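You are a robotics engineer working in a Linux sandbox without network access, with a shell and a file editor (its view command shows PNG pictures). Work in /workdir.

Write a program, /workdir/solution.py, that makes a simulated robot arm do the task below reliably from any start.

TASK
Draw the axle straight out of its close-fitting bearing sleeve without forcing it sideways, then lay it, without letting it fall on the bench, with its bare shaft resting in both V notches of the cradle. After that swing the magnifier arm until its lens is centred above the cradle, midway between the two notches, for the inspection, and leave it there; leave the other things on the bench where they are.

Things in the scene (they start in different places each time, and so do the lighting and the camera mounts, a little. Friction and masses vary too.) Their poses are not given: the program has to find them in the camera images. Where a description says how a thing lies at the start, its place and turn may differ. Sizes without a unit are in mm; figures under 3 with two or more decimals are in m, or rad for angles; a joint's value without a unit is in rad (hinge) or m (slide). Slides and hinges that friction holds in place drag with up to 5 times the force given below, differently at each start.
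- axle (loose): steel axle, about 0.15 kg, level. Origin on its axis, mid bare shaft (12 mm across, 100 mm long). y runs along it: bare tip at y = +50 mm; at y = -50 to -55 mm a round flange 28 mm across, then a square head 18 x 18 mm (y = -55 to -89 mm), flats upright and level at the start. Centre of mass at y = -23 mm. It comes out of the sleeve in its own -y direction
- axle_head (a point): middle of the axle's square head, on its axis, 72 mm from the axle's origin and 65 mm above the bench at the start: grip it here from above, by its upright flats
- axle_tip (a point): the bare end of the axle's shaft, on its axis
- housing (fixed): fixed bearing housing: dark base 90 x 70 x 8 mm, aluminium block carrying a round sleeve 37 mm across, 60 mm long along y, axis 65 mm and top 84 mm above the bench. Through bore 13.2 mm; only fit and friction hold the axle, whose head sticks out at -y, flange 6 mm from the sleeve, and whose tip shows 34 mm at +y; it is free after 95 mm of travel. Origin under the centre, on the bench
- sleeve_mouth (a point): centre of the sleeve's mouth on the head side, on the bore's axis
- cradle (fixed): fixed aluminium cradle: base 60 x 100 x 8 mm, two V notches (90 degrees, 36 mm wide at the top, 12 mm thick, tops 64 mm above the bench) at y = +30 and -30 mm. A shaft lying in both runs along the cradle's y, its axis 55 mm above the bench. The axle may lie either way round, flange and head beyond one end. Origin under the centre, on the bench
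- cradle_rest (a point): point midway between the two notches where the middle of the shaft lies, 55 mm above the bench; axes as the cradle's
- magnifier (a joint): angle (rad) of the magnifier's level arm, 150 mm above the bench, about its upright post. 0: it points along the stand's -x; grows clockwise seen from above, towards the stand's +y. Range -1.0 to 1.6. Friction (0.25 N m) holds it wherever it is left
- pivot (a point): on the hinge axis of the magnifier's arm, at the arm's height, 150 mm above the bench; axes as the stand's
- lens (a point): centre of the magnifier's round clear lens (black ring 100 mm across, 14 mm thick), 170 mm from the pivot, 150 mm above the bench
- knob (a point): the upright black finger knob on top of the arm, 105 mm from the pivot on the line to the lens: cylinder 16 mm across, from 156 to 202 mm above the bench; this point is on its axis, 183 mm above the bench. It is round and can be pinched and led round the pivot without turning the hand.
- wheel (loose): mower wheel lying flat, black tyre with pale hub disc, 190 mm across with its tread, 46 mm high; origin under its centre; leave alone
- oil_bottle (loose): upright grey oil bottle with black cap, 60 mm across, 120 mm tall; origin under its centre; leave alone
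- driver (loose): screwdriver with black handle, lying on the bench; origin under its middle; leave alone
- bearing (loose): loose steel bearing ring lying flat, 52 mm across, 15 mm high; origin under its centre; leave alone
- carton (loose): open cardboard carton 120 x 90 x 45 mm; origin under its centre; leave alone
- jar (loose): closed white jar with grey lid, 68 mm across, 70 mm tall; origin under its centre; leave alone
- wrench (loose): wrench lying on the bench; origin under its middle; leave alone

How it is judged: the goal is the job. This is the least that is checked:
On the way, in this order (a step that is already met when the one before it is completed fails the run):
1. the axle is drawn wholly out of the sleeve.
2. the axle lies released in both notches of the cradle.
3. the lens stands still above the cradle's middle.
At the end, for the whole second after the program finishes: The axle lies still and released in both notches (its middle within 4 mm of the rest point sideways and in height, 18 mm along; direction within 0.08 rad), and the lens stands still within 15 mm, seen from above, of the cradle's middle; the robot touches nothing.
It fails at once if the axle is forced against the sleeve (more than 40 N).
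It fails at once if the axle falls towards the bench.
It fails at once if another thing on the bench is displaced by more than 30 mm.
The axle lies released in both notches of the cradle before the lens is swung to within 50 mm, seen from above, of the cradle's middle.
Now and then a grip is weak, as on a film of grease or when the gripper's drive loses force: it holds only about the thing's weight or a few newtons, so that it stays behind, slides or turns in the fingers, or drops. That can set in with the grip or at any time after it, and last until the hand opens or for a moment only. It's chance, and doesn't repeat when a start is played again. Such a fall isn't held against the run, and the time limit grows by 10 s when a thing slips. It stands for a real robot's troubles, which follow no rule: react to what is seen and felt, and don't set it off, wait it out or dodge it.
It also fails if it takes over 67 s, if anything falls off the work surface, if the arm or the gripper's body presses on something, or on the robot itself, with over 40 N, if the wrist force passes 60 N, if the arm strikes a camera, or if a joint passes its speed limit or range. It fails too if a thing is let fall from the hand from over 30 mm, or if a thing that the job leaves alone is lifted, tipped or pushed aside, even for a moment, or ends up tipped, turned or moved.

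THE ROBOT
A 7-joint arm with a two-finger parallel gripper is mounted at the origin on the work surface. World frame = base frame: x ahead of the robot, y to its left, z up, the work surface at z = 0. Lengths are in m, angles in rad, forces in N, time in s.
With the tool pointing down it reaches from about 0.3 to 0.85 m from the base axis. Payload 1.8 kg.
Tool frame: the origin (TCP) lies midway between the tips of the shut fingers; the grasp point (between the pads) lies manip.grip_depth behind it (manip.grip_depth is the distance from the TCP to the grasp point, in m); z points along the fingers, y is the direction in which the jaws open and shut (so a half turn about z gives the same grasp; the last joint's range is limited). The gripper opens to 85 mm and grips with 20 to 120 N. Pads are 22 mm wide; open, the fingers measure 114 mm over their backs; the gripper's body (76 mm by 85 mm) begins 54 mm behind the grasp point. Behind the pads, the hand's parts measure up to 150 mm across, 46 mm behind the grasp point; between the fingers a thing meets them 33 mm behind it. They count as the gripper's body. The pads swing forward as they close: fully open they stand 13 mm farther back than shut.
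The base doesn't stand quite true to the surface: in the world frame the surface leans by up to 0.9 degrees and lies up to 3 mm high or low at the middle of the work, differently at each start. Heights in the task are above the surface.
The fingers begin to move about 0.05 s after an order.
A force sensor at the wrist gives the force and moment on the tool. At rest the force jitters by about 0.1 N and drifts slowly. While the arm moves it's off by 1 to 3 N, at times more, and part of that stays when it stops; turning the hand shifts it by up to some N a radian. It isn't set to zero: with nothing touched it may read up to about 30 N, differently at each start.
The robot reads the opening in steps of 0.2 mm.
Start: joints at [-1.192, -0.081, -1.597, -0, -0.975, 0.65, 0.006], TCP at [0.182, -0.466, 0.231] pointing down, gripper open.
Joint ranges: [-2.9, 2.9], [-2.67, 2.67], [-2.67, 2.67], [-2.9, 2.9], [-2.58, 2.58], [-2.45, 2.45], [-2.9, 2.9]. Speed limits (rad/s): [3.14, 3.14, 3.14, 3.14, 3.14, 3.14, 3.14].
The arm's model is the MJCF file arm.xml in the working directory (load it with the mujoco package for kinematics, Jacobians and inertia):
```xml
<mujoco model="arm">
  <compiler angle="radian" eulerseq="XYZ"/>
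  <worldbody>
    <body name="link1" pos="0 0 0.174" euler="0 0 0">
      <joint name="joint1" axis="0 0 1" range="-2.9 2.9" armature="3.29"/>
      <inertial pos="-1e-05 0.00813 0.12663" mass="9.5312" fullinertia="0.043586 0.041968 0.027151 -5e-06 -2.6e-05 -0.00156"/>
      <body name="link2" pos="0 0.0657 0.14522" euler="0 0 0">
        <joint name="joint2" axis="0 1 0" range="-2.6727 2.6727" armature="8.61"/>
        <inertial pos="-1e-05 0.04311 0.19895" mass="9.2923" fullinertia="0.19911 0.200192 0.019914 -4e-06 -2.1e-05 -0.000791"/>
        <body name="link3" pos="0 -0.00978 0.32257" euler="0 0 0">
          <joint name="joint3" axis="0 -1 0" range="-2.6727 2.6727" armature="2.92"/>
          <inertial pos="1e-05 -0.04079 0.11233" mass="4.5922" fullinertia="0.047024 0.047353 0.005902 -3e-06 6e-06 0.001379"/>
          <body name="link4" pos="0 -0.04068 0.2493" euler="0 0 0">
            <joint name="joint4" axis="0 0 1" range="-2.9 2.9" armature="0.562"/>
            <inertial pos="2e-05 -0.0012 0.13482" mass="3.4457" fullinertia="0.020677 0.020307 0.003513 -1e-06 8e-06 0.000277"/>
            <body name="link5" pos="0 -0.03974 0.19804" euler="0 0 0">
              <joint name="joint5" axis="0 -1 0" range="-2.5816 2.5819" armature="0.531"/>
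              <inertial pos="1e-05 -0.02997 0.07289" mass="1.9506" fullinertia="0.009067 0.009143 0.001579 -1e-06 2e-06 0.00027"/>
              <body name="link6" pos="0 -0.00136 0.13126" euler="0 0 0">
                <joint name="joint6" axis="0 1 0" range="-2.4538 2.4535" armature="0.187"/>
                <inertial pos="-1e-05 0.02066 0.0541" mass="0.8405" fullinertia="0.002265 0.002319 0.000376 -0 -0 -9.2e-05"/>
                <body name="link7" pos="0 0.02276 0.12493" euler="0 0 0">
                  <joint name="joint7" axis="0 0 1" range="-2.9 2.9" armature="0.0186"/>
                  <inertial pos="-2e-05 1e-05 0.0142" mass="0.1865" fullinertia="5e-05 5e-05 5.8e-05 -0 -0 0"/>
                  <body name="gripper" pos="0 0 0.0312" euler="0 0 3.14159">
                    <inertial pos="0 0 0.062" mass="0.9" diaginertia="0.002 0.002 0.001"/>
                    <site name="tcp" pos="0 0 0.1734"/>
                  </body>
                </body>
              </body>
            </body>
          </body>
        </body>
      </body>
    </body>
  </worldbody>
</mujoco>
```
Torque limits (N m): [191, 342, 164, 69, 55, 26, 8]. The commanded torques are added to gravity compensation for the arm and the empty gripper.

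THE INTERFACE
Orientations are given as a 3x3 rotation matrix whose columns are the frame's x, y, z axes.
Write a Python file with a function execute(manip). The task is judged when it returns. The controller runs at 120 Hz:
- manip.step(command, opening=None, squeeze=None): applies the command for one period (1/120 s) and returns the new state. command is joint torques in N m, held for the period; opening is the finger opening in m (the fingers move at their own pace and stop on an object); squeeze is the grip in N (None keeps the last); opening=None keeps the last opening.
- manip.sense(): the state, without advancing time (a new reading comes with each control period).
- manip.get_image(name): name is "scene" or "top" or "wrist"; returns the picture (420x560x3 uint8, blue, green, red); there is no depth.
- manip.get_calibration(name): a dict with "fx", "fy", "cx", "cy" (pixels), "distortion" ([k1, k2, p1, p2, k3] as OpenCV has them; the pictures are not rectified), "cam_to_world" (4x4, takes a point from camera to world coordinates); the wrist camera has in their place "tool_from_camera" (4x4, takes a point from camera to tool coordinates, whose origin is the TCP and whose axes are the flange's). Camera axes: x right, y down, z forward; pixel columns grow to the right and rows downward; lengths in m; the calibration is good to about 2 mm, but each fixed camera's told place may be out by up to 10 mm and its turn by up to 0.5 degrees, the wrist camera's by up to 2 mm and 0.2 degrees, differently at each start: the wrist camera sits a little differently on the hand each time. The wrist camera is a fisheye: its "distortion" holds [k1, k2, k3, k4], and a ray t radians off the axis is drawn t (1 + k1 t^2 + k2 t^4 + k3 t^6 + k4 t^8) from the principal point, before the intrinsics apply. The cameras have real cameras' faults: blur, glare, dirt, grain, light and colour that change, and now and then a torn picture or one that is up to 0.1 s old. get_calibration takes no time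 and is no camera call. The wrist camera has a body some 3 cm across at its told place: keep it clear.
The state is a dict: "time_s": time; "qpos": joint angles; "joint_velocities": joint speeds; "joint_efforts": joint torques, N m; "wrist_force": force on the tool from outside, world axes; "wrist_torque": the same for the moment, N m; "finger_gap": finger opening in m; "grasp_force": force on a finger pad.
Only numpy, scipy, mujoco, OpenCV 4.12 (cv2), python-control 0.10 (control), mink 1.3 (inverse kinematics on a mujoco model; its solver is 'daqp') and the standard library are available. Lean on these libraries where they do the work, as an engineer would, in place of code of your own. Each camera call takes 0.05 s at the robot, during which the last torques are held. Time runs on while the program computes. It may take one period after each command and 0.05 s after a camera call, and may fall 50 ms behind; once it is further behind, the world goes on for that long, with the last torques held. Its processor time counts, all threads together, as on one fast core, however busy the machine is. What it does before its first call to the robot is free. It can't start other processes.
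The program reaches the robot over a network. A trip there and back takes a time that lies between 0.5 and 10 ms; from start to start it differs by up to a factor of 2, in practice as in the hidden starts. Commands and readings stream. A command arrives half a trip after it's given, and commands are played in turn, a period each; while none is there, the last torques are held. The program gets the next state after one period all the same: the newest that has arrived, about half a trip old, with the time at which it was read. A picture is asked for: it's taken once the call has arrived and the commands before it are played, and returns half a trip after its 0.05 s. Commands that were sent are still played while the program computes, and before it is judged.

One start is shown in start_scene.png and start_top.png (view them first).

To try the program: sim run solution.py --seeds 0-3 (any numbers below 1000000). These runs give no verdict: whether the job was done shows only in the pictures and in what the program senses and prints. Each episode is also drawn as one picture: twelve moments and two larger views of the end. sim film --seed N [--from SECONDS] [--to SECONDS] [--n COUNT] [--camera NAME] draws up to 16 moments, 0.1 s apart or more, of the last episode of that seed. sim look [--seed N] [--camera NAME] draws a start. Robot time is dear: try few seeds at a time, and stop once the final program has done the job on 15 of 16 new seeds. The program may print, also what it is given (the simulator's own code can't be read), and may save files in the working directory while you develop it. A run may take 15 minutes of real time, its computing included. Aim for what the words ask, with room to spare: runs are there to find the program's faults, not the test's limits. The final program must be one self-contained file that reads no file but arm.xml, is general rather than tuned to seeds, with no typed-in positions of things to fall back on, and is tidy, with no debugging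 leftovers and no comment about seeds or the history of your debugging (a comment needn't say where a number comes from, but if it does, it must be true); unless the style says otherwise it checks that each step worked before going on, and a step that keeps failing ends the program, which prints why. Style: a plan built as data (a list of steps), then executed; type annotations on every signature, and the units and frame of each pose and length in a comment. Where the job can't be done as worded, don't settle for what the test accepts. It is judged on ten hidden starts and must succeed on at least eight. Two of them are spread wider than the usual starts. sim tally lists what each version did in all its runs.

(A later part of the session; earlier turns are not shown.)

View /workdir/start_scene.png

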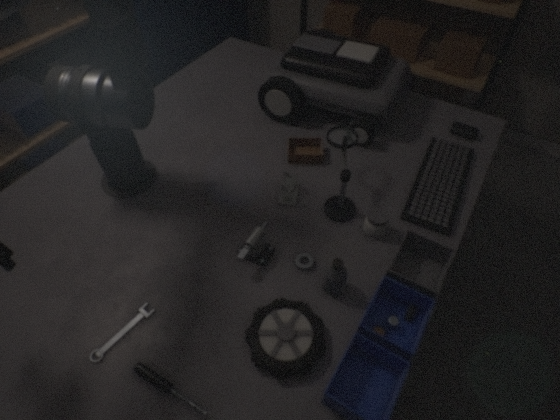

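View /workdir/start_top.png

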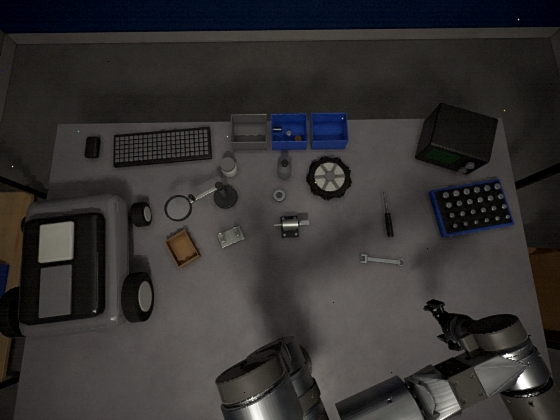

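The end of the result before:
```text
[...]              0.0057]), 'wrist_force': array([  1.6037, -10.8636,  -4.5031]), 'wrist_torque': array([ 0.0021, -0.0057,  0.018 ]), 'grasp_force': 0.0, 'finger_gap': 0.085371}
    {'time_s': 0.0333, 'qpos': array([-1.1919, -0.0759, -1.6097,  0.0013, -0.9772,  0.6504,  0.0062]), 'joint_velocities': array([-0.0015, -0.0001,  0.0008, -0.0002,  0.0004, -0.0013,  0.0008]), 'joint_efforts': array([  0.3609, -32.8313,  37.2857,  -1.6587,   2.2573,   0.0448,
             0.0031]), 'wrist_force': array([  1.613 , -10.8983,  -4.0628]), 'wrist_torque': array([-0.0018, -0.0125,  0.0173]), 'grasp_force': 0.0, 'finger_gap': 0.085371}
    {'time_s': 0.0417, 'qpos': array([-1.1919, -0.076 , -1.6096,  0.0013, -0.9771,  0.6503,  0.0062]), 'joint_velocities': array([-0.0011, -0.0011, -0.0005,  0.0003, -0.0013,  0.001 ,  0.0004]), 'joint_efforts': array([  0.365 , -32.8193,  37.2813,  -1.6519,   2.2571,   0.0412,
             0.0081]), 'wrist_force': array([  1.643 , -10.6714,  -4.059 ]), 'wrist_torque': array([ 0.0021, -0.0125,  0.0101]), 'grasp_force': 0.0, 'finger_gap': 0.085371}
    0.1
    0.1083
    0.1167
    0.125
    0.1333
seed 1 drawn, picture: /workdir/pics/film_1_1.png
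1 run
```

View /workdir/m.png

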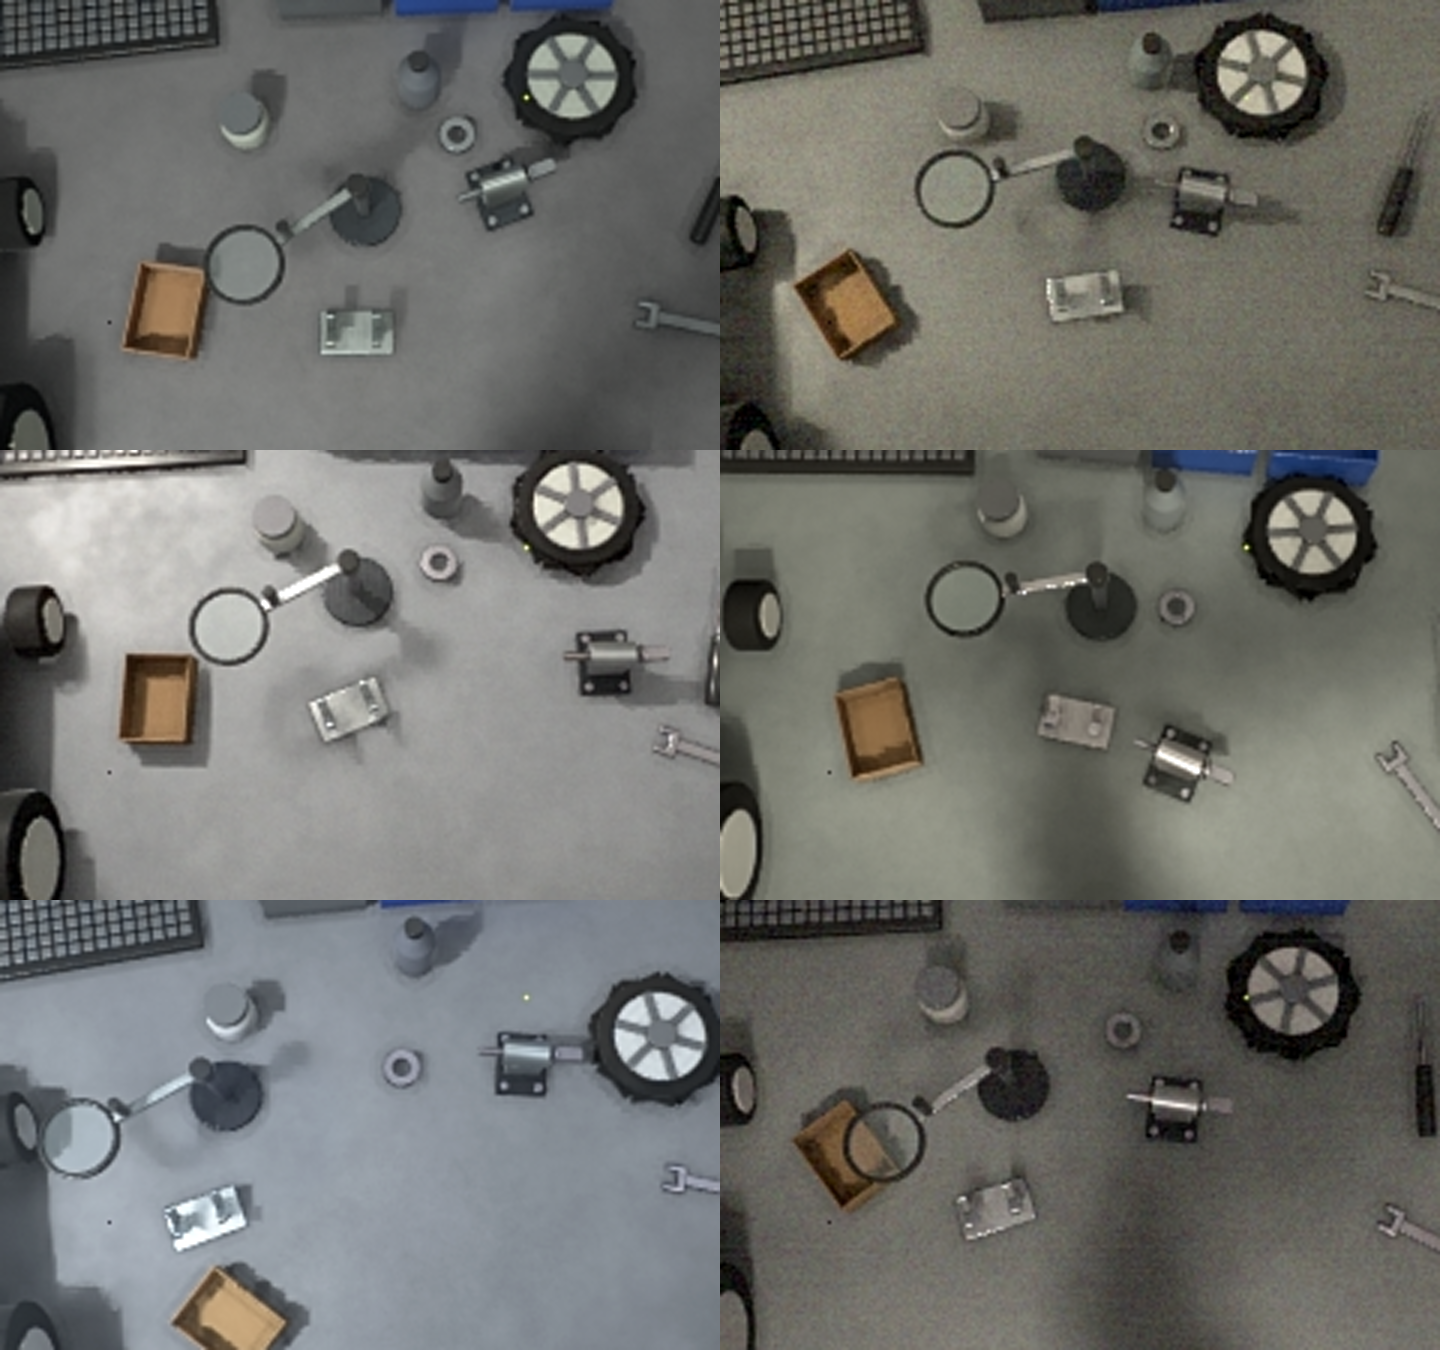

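```bash
cd /workdir; cat > dev/p1.py <<'E'
import numpy as np, time, pickle, mujoco, mink, os
from scipy.spatial.transform import Rotation as Rot
DT=1/120
def down(yaw): 
    c,s=np.cos(yaw),np.sin(yaw); return np.array([[c,s,0],[s,-c,0],[0,0,-1.]])
class Arm:
    def __init__(s,manip):
        s.m=mujoco.MjModel.from_xml_path('arm.xml'); s.d=mujoco.MjData(s.m); s.cfg=mink.Configuration(s.m)
        s.task=mink.FrameTask('tcp','site',1.0,0.5); s.post=mink.PostureTask(s.m,np.array([1e-4,1e-4,1e-4,3e-3,1e-3,1e-3,1e-4]),gain=0.02)
        s.lim=[mink.ConfigurationLimit(s.m,min_distance_from_limits=0.05)]
        s.manip=manip; s.st=manip.sense(); s.q=s.st['qpos'].copy(); s.v=np.zeros(7); s.a=np.zeros(7); s.I=np.zeros(7)
        s.cfg.update(s.q); s.post.set_target(s.q); s.p,s.R=s.fk(); s.log=[]
    def fk(s):
        s.d.qpos[:]=s.st['qpos']; mujoco.mj_kinematics(s.m,s.d); return s.d.site_xpos[0].copy(),s.d.site_xmat[0].reshape(3,3).copy()
    def tick(s,p,R):
        s.p,s.R=p,R
        s.task.set_target(mink.SE3.from_rotation_and_translation(mink.SO3.from_matrix(R),p))
        v=mink.solve_ik(s.cfg,[s.task,s.post],DT,'daqp',damping=1e-6,limits=s.lim)
        q=s.cfg.q.copy(); s.cfg.integrate_inplace(v,DT)
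        s.a+=0.5*((v-s.v)/DT-s.a); s.v=v
        e=q-s.st['qpos']; ev=v-s.st['joint_velocities']
        s.d.qpos[:]=s.st['qpos']; s.d.qvel[:]=v; s.m.opt.gravity[:]=0; mujoco.mj_forward(s.m,s.d)
        M=np.zeros((7,7))
        for i in range(7): mujoco.mj_mulM(s.m,s.d,M[i],np.eye(7)[i])
        w=20
        s.I+=DT*4*(M@(w*w*e))
        tau=M@(s.a+w*w*e+1.6*w*ev)+s.d.qfrc_bias+s.I
        pm,Rm=s.fk()
        s.log.append(np.r_[s.st['time_s'],q,s.st['qpos'],v,s.st['joint_velocities'],tau-M@s.a-s.d.qfrc_bias,p,pm,s.st['wrist_force'],s.st['wrist_torque'],s.st['finger_gap']])
        s.st=s.manip.step(tau)
    def move(s,p,R,T):
        p0,R0=s.p,s.R; rv=Rot.from_matrix(R@R0.T).as_rotvec(); n=int(T/DT)
        for i in range(1,n+1):
            u=i/n; u=u**3*(10-15*u+6*u*u); s.tick(p0+u*(np.array(p)-p0),Rot.from_rotvec(u*rv).as_matrix()@R0)
    def hold(s,T):
        for i in range(int(T/DT)): s.tick(s.p,s.R)
def execute(manip):
    a=Arm(manip); D={'cal':{n:manip.get_calibration(n) for n in('top','scene','wrist')},'v':[]}
    def snap(n,k):
        ims=[]
        for i in range(k): ims.append(manip.get_image(n)); a.st=manip.sense(); a.hold(0.03)
        D['v'].append((n,ims,a.fk()))
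    a.hold(.1); snap('top',5); snap('scene',3)
    a.move([.3,-.35,.28],down(0.2),1.4)
    a.move([.52,-.08,.26],down(1.57),1.5); a.hold(.5); snap('wrist',3)
    a.move([.5,.08,.26],down(1.57),1); a.hold(.5); snap('wrist',3)
    a.move([.45,.15,.26],down(0),1.5); a.hold(.5); snap('wrist',3)
    a.move([.45,.10,.26],down(0),2); a.hold(.3)
    D['log']=np.array(a.log); print(a.st['qpos'])
    f='data/a_%d.pkl'%int(abs(D['cal']['top']['cam_to_world'][0,3])*1e6); pickle.dump(D,open(f,'wb')); print(f)
E
time sim run dev/p1.py --seeds 0-1; ls data; python -c "import matplotlib; print(1)"
```

```text
seed 0: ran (12.02 s)
  peaks (forces smoothed over 0.04 s; joint_speed as a share of its limit): {'wrist_N': 1.73, 'joint_speed': 0.7}
  printed:
    [ 2.25340767e-01 -2.05491105e-01 -1.65029359e+00 -7.13091653e-04
     -1.01190180e+00  6.84915212e-01  2.24643049e-01]
    data/a_322548.pkl
seed 1: ran (12.07 s)
  peaks (forces smoothed over 0.04 s; joint_speed as a share of its limit): {'wrist_N': 1.76, 'joint_speed': 0.7}
  printed:
    [ 2.25337310e-01 -2.05640577e-01 -1.65032458e+00  5.58049554e-04
     -1.01186169e+00  6.84900940e-01  2.24654980e-01]
    data/a_315463.pkl
seed 0 drawn, picture: /workdir/pics/film_3_0.png
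seed 1 drawn, picture: /workdir/pics/film_3_1.png
2 run
a_315463.pkl
a_322548.pkl
1

real	0m24.373s
user	0m0.045s
sys	0m0.000s
```

```bash
cd /workdir; cat > dev/pl.py <<'E'
import pickle,numpy as np,matplotlib.pyplot as plt,cv2
D=pickle.load(open('data/a_322548.pkl','rb'));L=D['log'];t=L[:,0]
f,a=plt.subplots(4,4,figsize=(18,12));a=a.ravel()
for j in range(7):
    a[j].plot(t,(L[:,1+j]-L[:,8+j])*1e3);a[j].set_title(f'e{j}')
    a[7+j].plot(L[:,22+j],L[:,29+j],'.',ms=2)
a[14].plot(t,(L[:,36:39]-L[:,39:42])*1e3);a[15].plot(t,L[:,42:45]-L[0,42:45])
plt.tight_layout();plt.savefig('m.png',dpi=80)
rows=[]
for n in('322548','315463'):
    D=pickle.load(open(f'data/a_{n}.pkl','rb'));rows.append(np.hstack([v[1][0] for v in D['v'] if v[0]=='wrist']))
cv2.imwrite('m2.png',np.vstack(rows))
E
python dev/pl.py
```

View /workdir/m.png

View /workdir/m2.png

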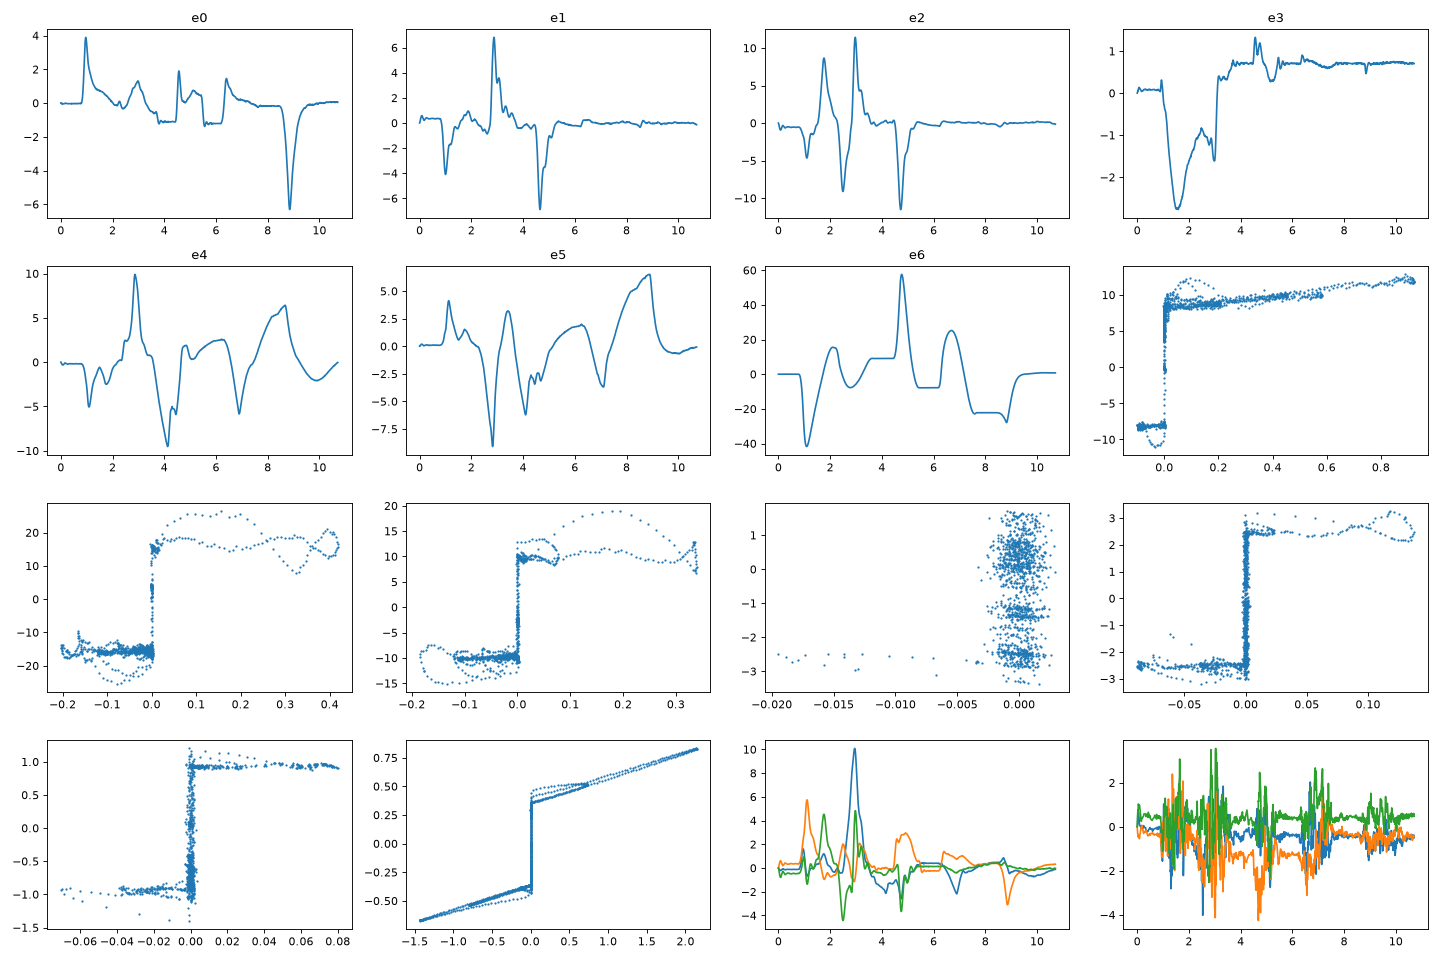

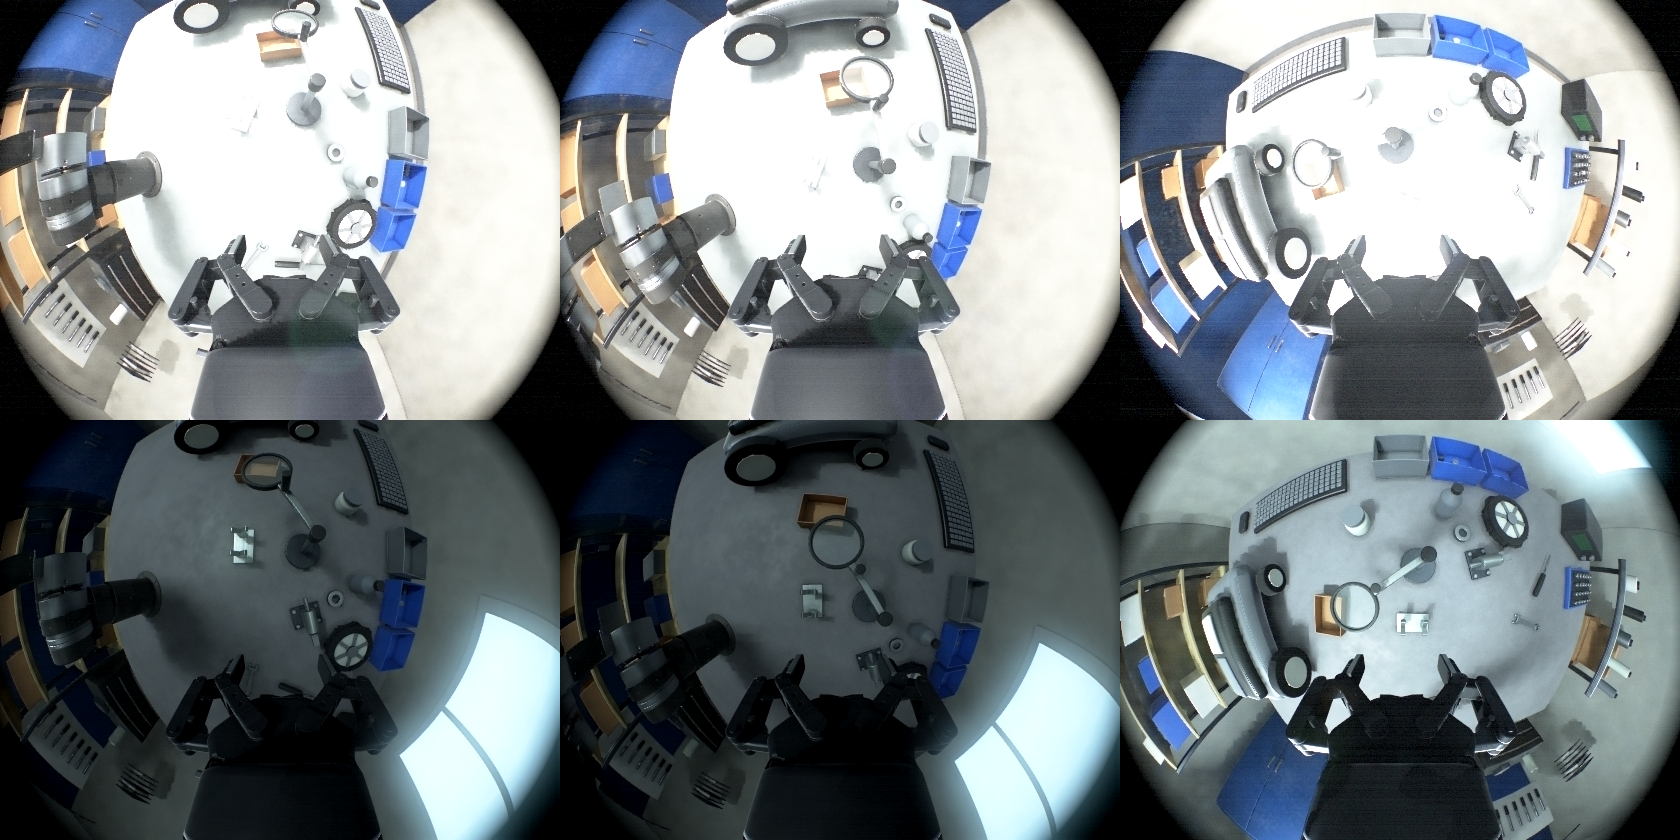

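```bash
cd /workdir; cat > dev/pl2.py <<'E'
import pickle,numpy as np,cv2
D=pickle.load(open('data/a_322548.pkl','rb'))
V=D['v'];print([[int(i.mean()) for i in v[1]] for v in V])
av=[np.mean(v[1],0) for v in V]
r1=np.hstack([av[0],av[1],V[1][1][0]])
def z(i,x,y): return cv2.resize(np.clip((av[i][y-52:y+53,x-70:x+70]-190)*4,0,255),None,fx=4,fy=4,interpolation=cv2.INTER_CUBIC)
r2=np.hstack([z(2,245,115),z(3,258,172),z(4,290,195)])
D=pickle.load(open('data/a_315463.pkl','rb'));V=D['v'];print([[int(i.mean()) for i in v[1]] for v in V]);av=[np.mean(v[1],0) for v in V]
def z(i,x,y): return cv2.resize(av[i][y-52:y+53,x-70:x+70]*1.6,None,fx=4,fy=4,interpolation=cv2.INTER_CUBIC)
r3=np.hstack([z(2,280,115),z(3,280,150),z(2,300,195)])
cv2.imwrite('m.png',np.clip(np.vstack([r1,r2,r3]),0,255).astype('u1'))
E
python dev/pl2.py
```

View /workdir/m.png

View /workdir/pics/film_3_0.png

```text
[[104, 90, 104, 104, 104], [63, 62, 65], [179, 179, 179], [175, 172, 175], [174, 170, 173]]
[[92, 86, 86, 84, 86], [45, 45, 44], [66, 62, 62], [61, 60, 59], [118, 118, 116]]
```

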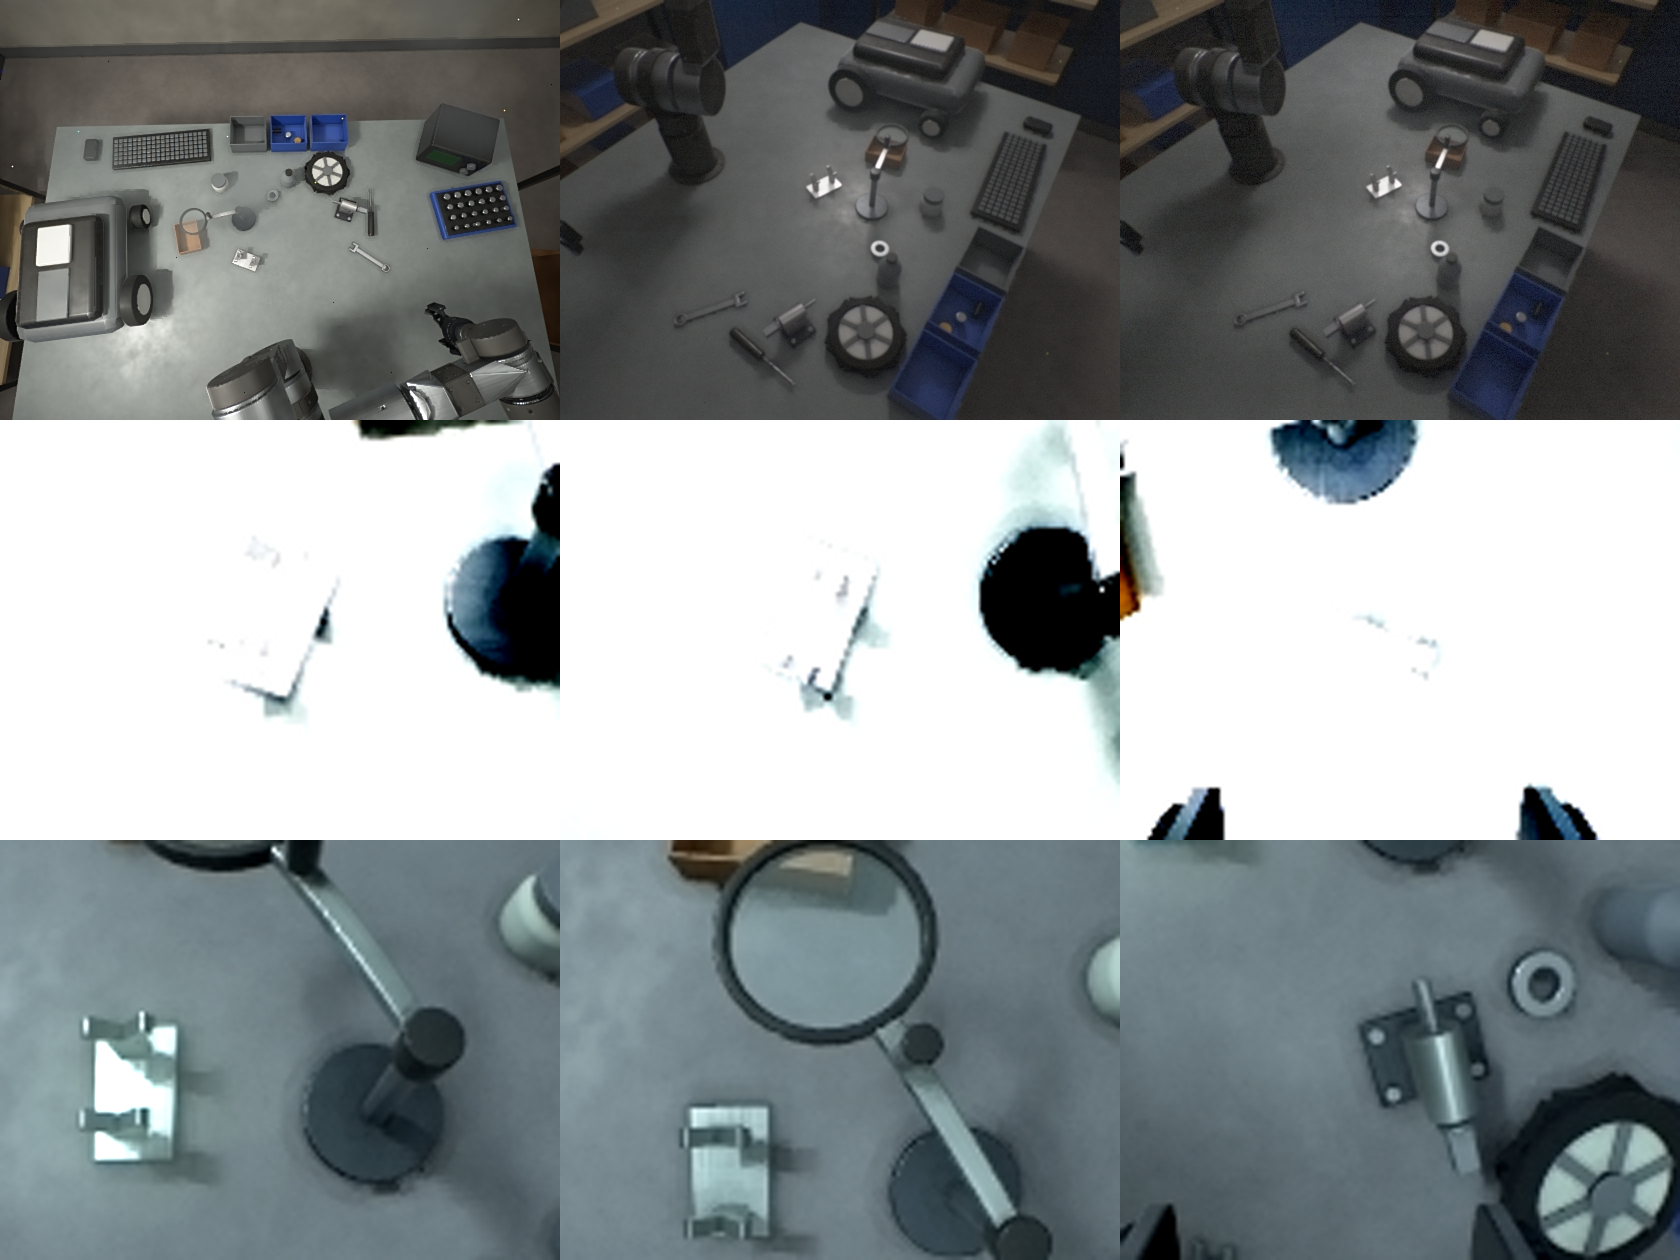

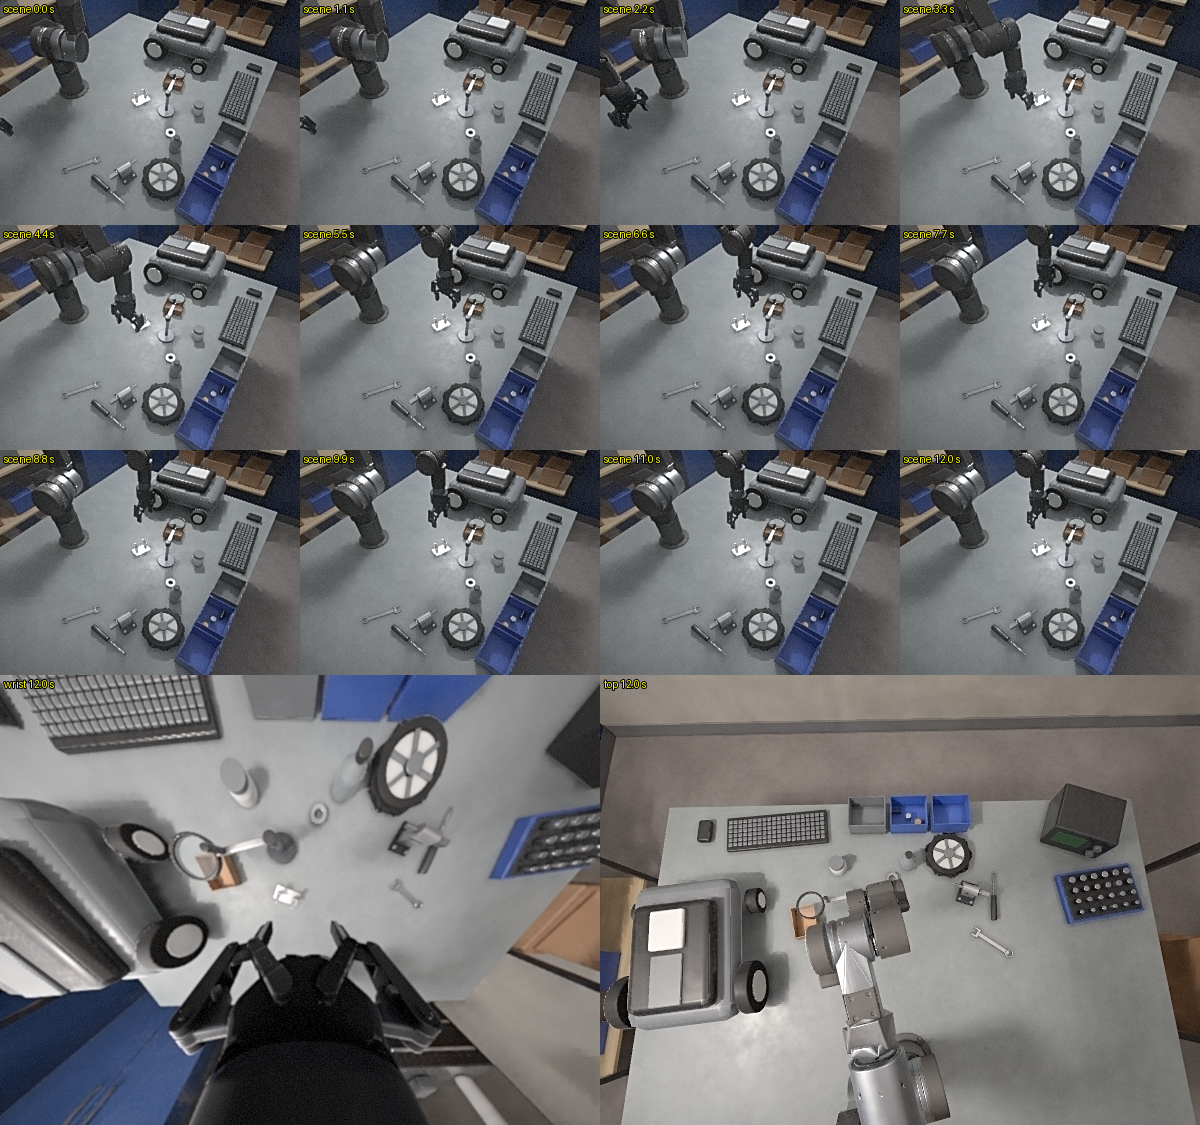

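```bash
cd /workdir; python - <<'E'
import pickle,numpy as np
D=pickle.load(open('data/a_315463.pkl','rb'));c=D['cal']['top'];T=c['cam_to_world']
def un(u,v,z):
    u=140+u/3;v=150+v/3
    d=T[:3,:3]@[(u-c['cx'])/c['fx'],(v-c['cy'])/c['fy'],1];return T[:3,3]+d*(z-T[2,3])/d[2]
print(un(357,332,.008),un(366,210,.01),un(502,195,.008),un(244,264,.15),un(543,170,.065))
E
python - <<'E'
s=open('/workdir/dev/p1.py').read()
a=s.index("    a.move([.3,-.35"); b=s.index("    D['log']")
open('/workdir/dev/p2.py','w').write((s[:a]+s[b:]).replace("a_%d","s_%d").replace("snap('scene',3)","snap('scene',5)").replace("; print(a.st['qpos'])",""))
E
sim run dev/p2.py --seeds 2-21 | grep -E "ran|data/" | paste - -
```

```text
[0.40655999 0.12564899 0.008     ] [0.57479377 0.10877273 0.01      ] [ 0.58876947 -0.08216558  0.008     ] [0.4844732  0.25148204 0.15      ] [ 0.60845683 -0.13406865  0.065     ]
seed 2: ran (2.24 s)	    data/s_311356.pkl
seed 3: ran (2.29 s)	    data/s_308393.pkl
seed 4: ran (2.27 s)	    data/s_312806.pkl
seed 5: ran (2.29 s)	    data/s_312149.pkl
seed 6: ran (2.29 s)	    data/s_350665.pkl
seed 7: ran (2.32 s)	    data/s_286806.pkl
seed 8: ran (2.29 s)	    data/s_340297.pkl
seed 9: ran (2.29 s)	    data/s_327544.pkl
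seed 10: ran (2.24 s)	    data/s_351955.pkl
seed 11: ran (2.28 s)	    data/s_299220.pkl
seed 12: ran (2.29 s)	    data/s_306966.pkl
seed 13: ran (2.29 s)	    data/s_347172.pkl
seed 14: ran (2.29 s)	    data/s_323694.pkl
seed 15: ran (2.27 s)	    data/s_308061.pkl
seed 16: ran (2.27 s)	    data/s_312735.pkl
seed 17: ran (2.29 s)	    data/s_333400.pkl
seed 18: ran (2.29 s)	    data/s_307864.pkl
seed 19: ran (2.29 s)	    data/s_326693.pkl
seed 20: ran (2.27 s)	    data/s_322998.pkl
seed 21: ran (2.28 s)	    data/s_350374.pkl
```

```bash
cd /workdir; n=2; for f in 311356 308393 312806 312149 350665 286806 340297 327544 351955 299220 306966 347172 323694 308061 312735 333400 307864 326693 322998 350374; do mv data/s_$f.pkl data/s$n.pkl; n=$((n+1)); done; cp data/a_322548.pkl data/s0.pkl; cp data/a_315463.pkl data/s1.pkl
python - <<'E'
s=open('/workdir/dev/p1.py').read()
a=s.index("    a.move([.3,-.35"); b=s.index("    D['log']")
mid='''    a.move([.55,-.22,.24],down(1.57),2.2)
    for p,y,T in [([.605,-.135,.11],1.9,1.),([.52,-.13,.11],1.57,.9),([.42,-.08,.10],1.57,.9),([.406,.04,.10],1.57,.9),([.34,.04,.10],1.57,.8),([.42,.07,.25],1.0,1.),([.50,.12,.25],1.0,.8)]:
        a.move(p,down(y),T); a.hold(.3); snap('wrist',3)
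'''
s=(s[:a]+mid+s[b:]).replace("a_%d","c_%d")
s=s.replace("""        w=20
        s.I+=DT*4*(M@(w*w*e))
        tau=M@(s.a+w*w*e+1.6*w*ev)+s.d.qfrc_bias+s.I
""","""        w=24; G=M+np.diag([0,0,0,.2,.2,.1,.012])
        FR=np.array([8,15.5,9.7,2.5,2.45,.93,.36])
        s.I=np.clip(s.I+DT*4*(G@(w*w*e)),-FR,FR)
        tau=M@s.a+G@(w*w*e+1.4*w*ev)+s.d.qfrc_bias+s.I+.85*FR*np.tanh((v+5*e)/.01)+np.array([4,5,3,1,1,.5,.2])*v
""")
open('/workdir/dev/p3.py','w').write(s)
E
sim run dev/p3.py --seeds 1
sed -i "s/a_322548.pkl','rb'));L/c_315463.pkl','rb'));L/" dev/pl.py; python dev/pl.py
python - <<'E'
import pickle,numpy as np,cv2
V=pickle.load(open('data/c_315463.pkl','rb'))['v'][2:]
def z(v):
    a=np.mean(v[1],0)[40:290,140:420]; a=(a/np.percentile(a,99.5)).clip(0,1)**.7*255
    return cv2.resize(a,None,fx=2.3,fy=2.3,interpolation=cv2.INTER_CUBIC)
I=[z(v) for v in V]
cv2.imwrite('m2.png',np.vstack([np.hstack(I[:3]),np.hstack(I[3:6])]).clip(0,255).astype('u1'))
I=[]
for n in range(20):
    a=np.median(pickle.load(open(f'data/s{n+2}.pkl','rb'))['v'][0][1],0)[130:310,130:430]; I.append(cv2.resize(a/np.median(a)*120,None,fx=1.4,fy=1.4))
cv2.imwrite('m3.png',np.vstack([np.hstack(I[i:i+4]) for i in range(0,20,4)]).clip(0,255).astype('u1'))
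E
```

View /workdir/m.png

View /workdir/m2.png

View /workdir/m3.png

```text
seed 1: ran (14.53 s)
  peaks (forces smoothed over 0.04 s; joint_speed as a share of its limit): {'wrist_N': 1.84, 'joint_speed': 0.52}
  printed:
    [ 2.41184941e-01 -4.73628784e-02 -1.52919058e+00  1.00388143e-04
     -9.66177920e-01  6.92000591e-01 -7.58960625e-01]
    data/c_315463.pkl
seed 1 drawn, picture: /workdir/pics/film_24_1.png
1 run
```

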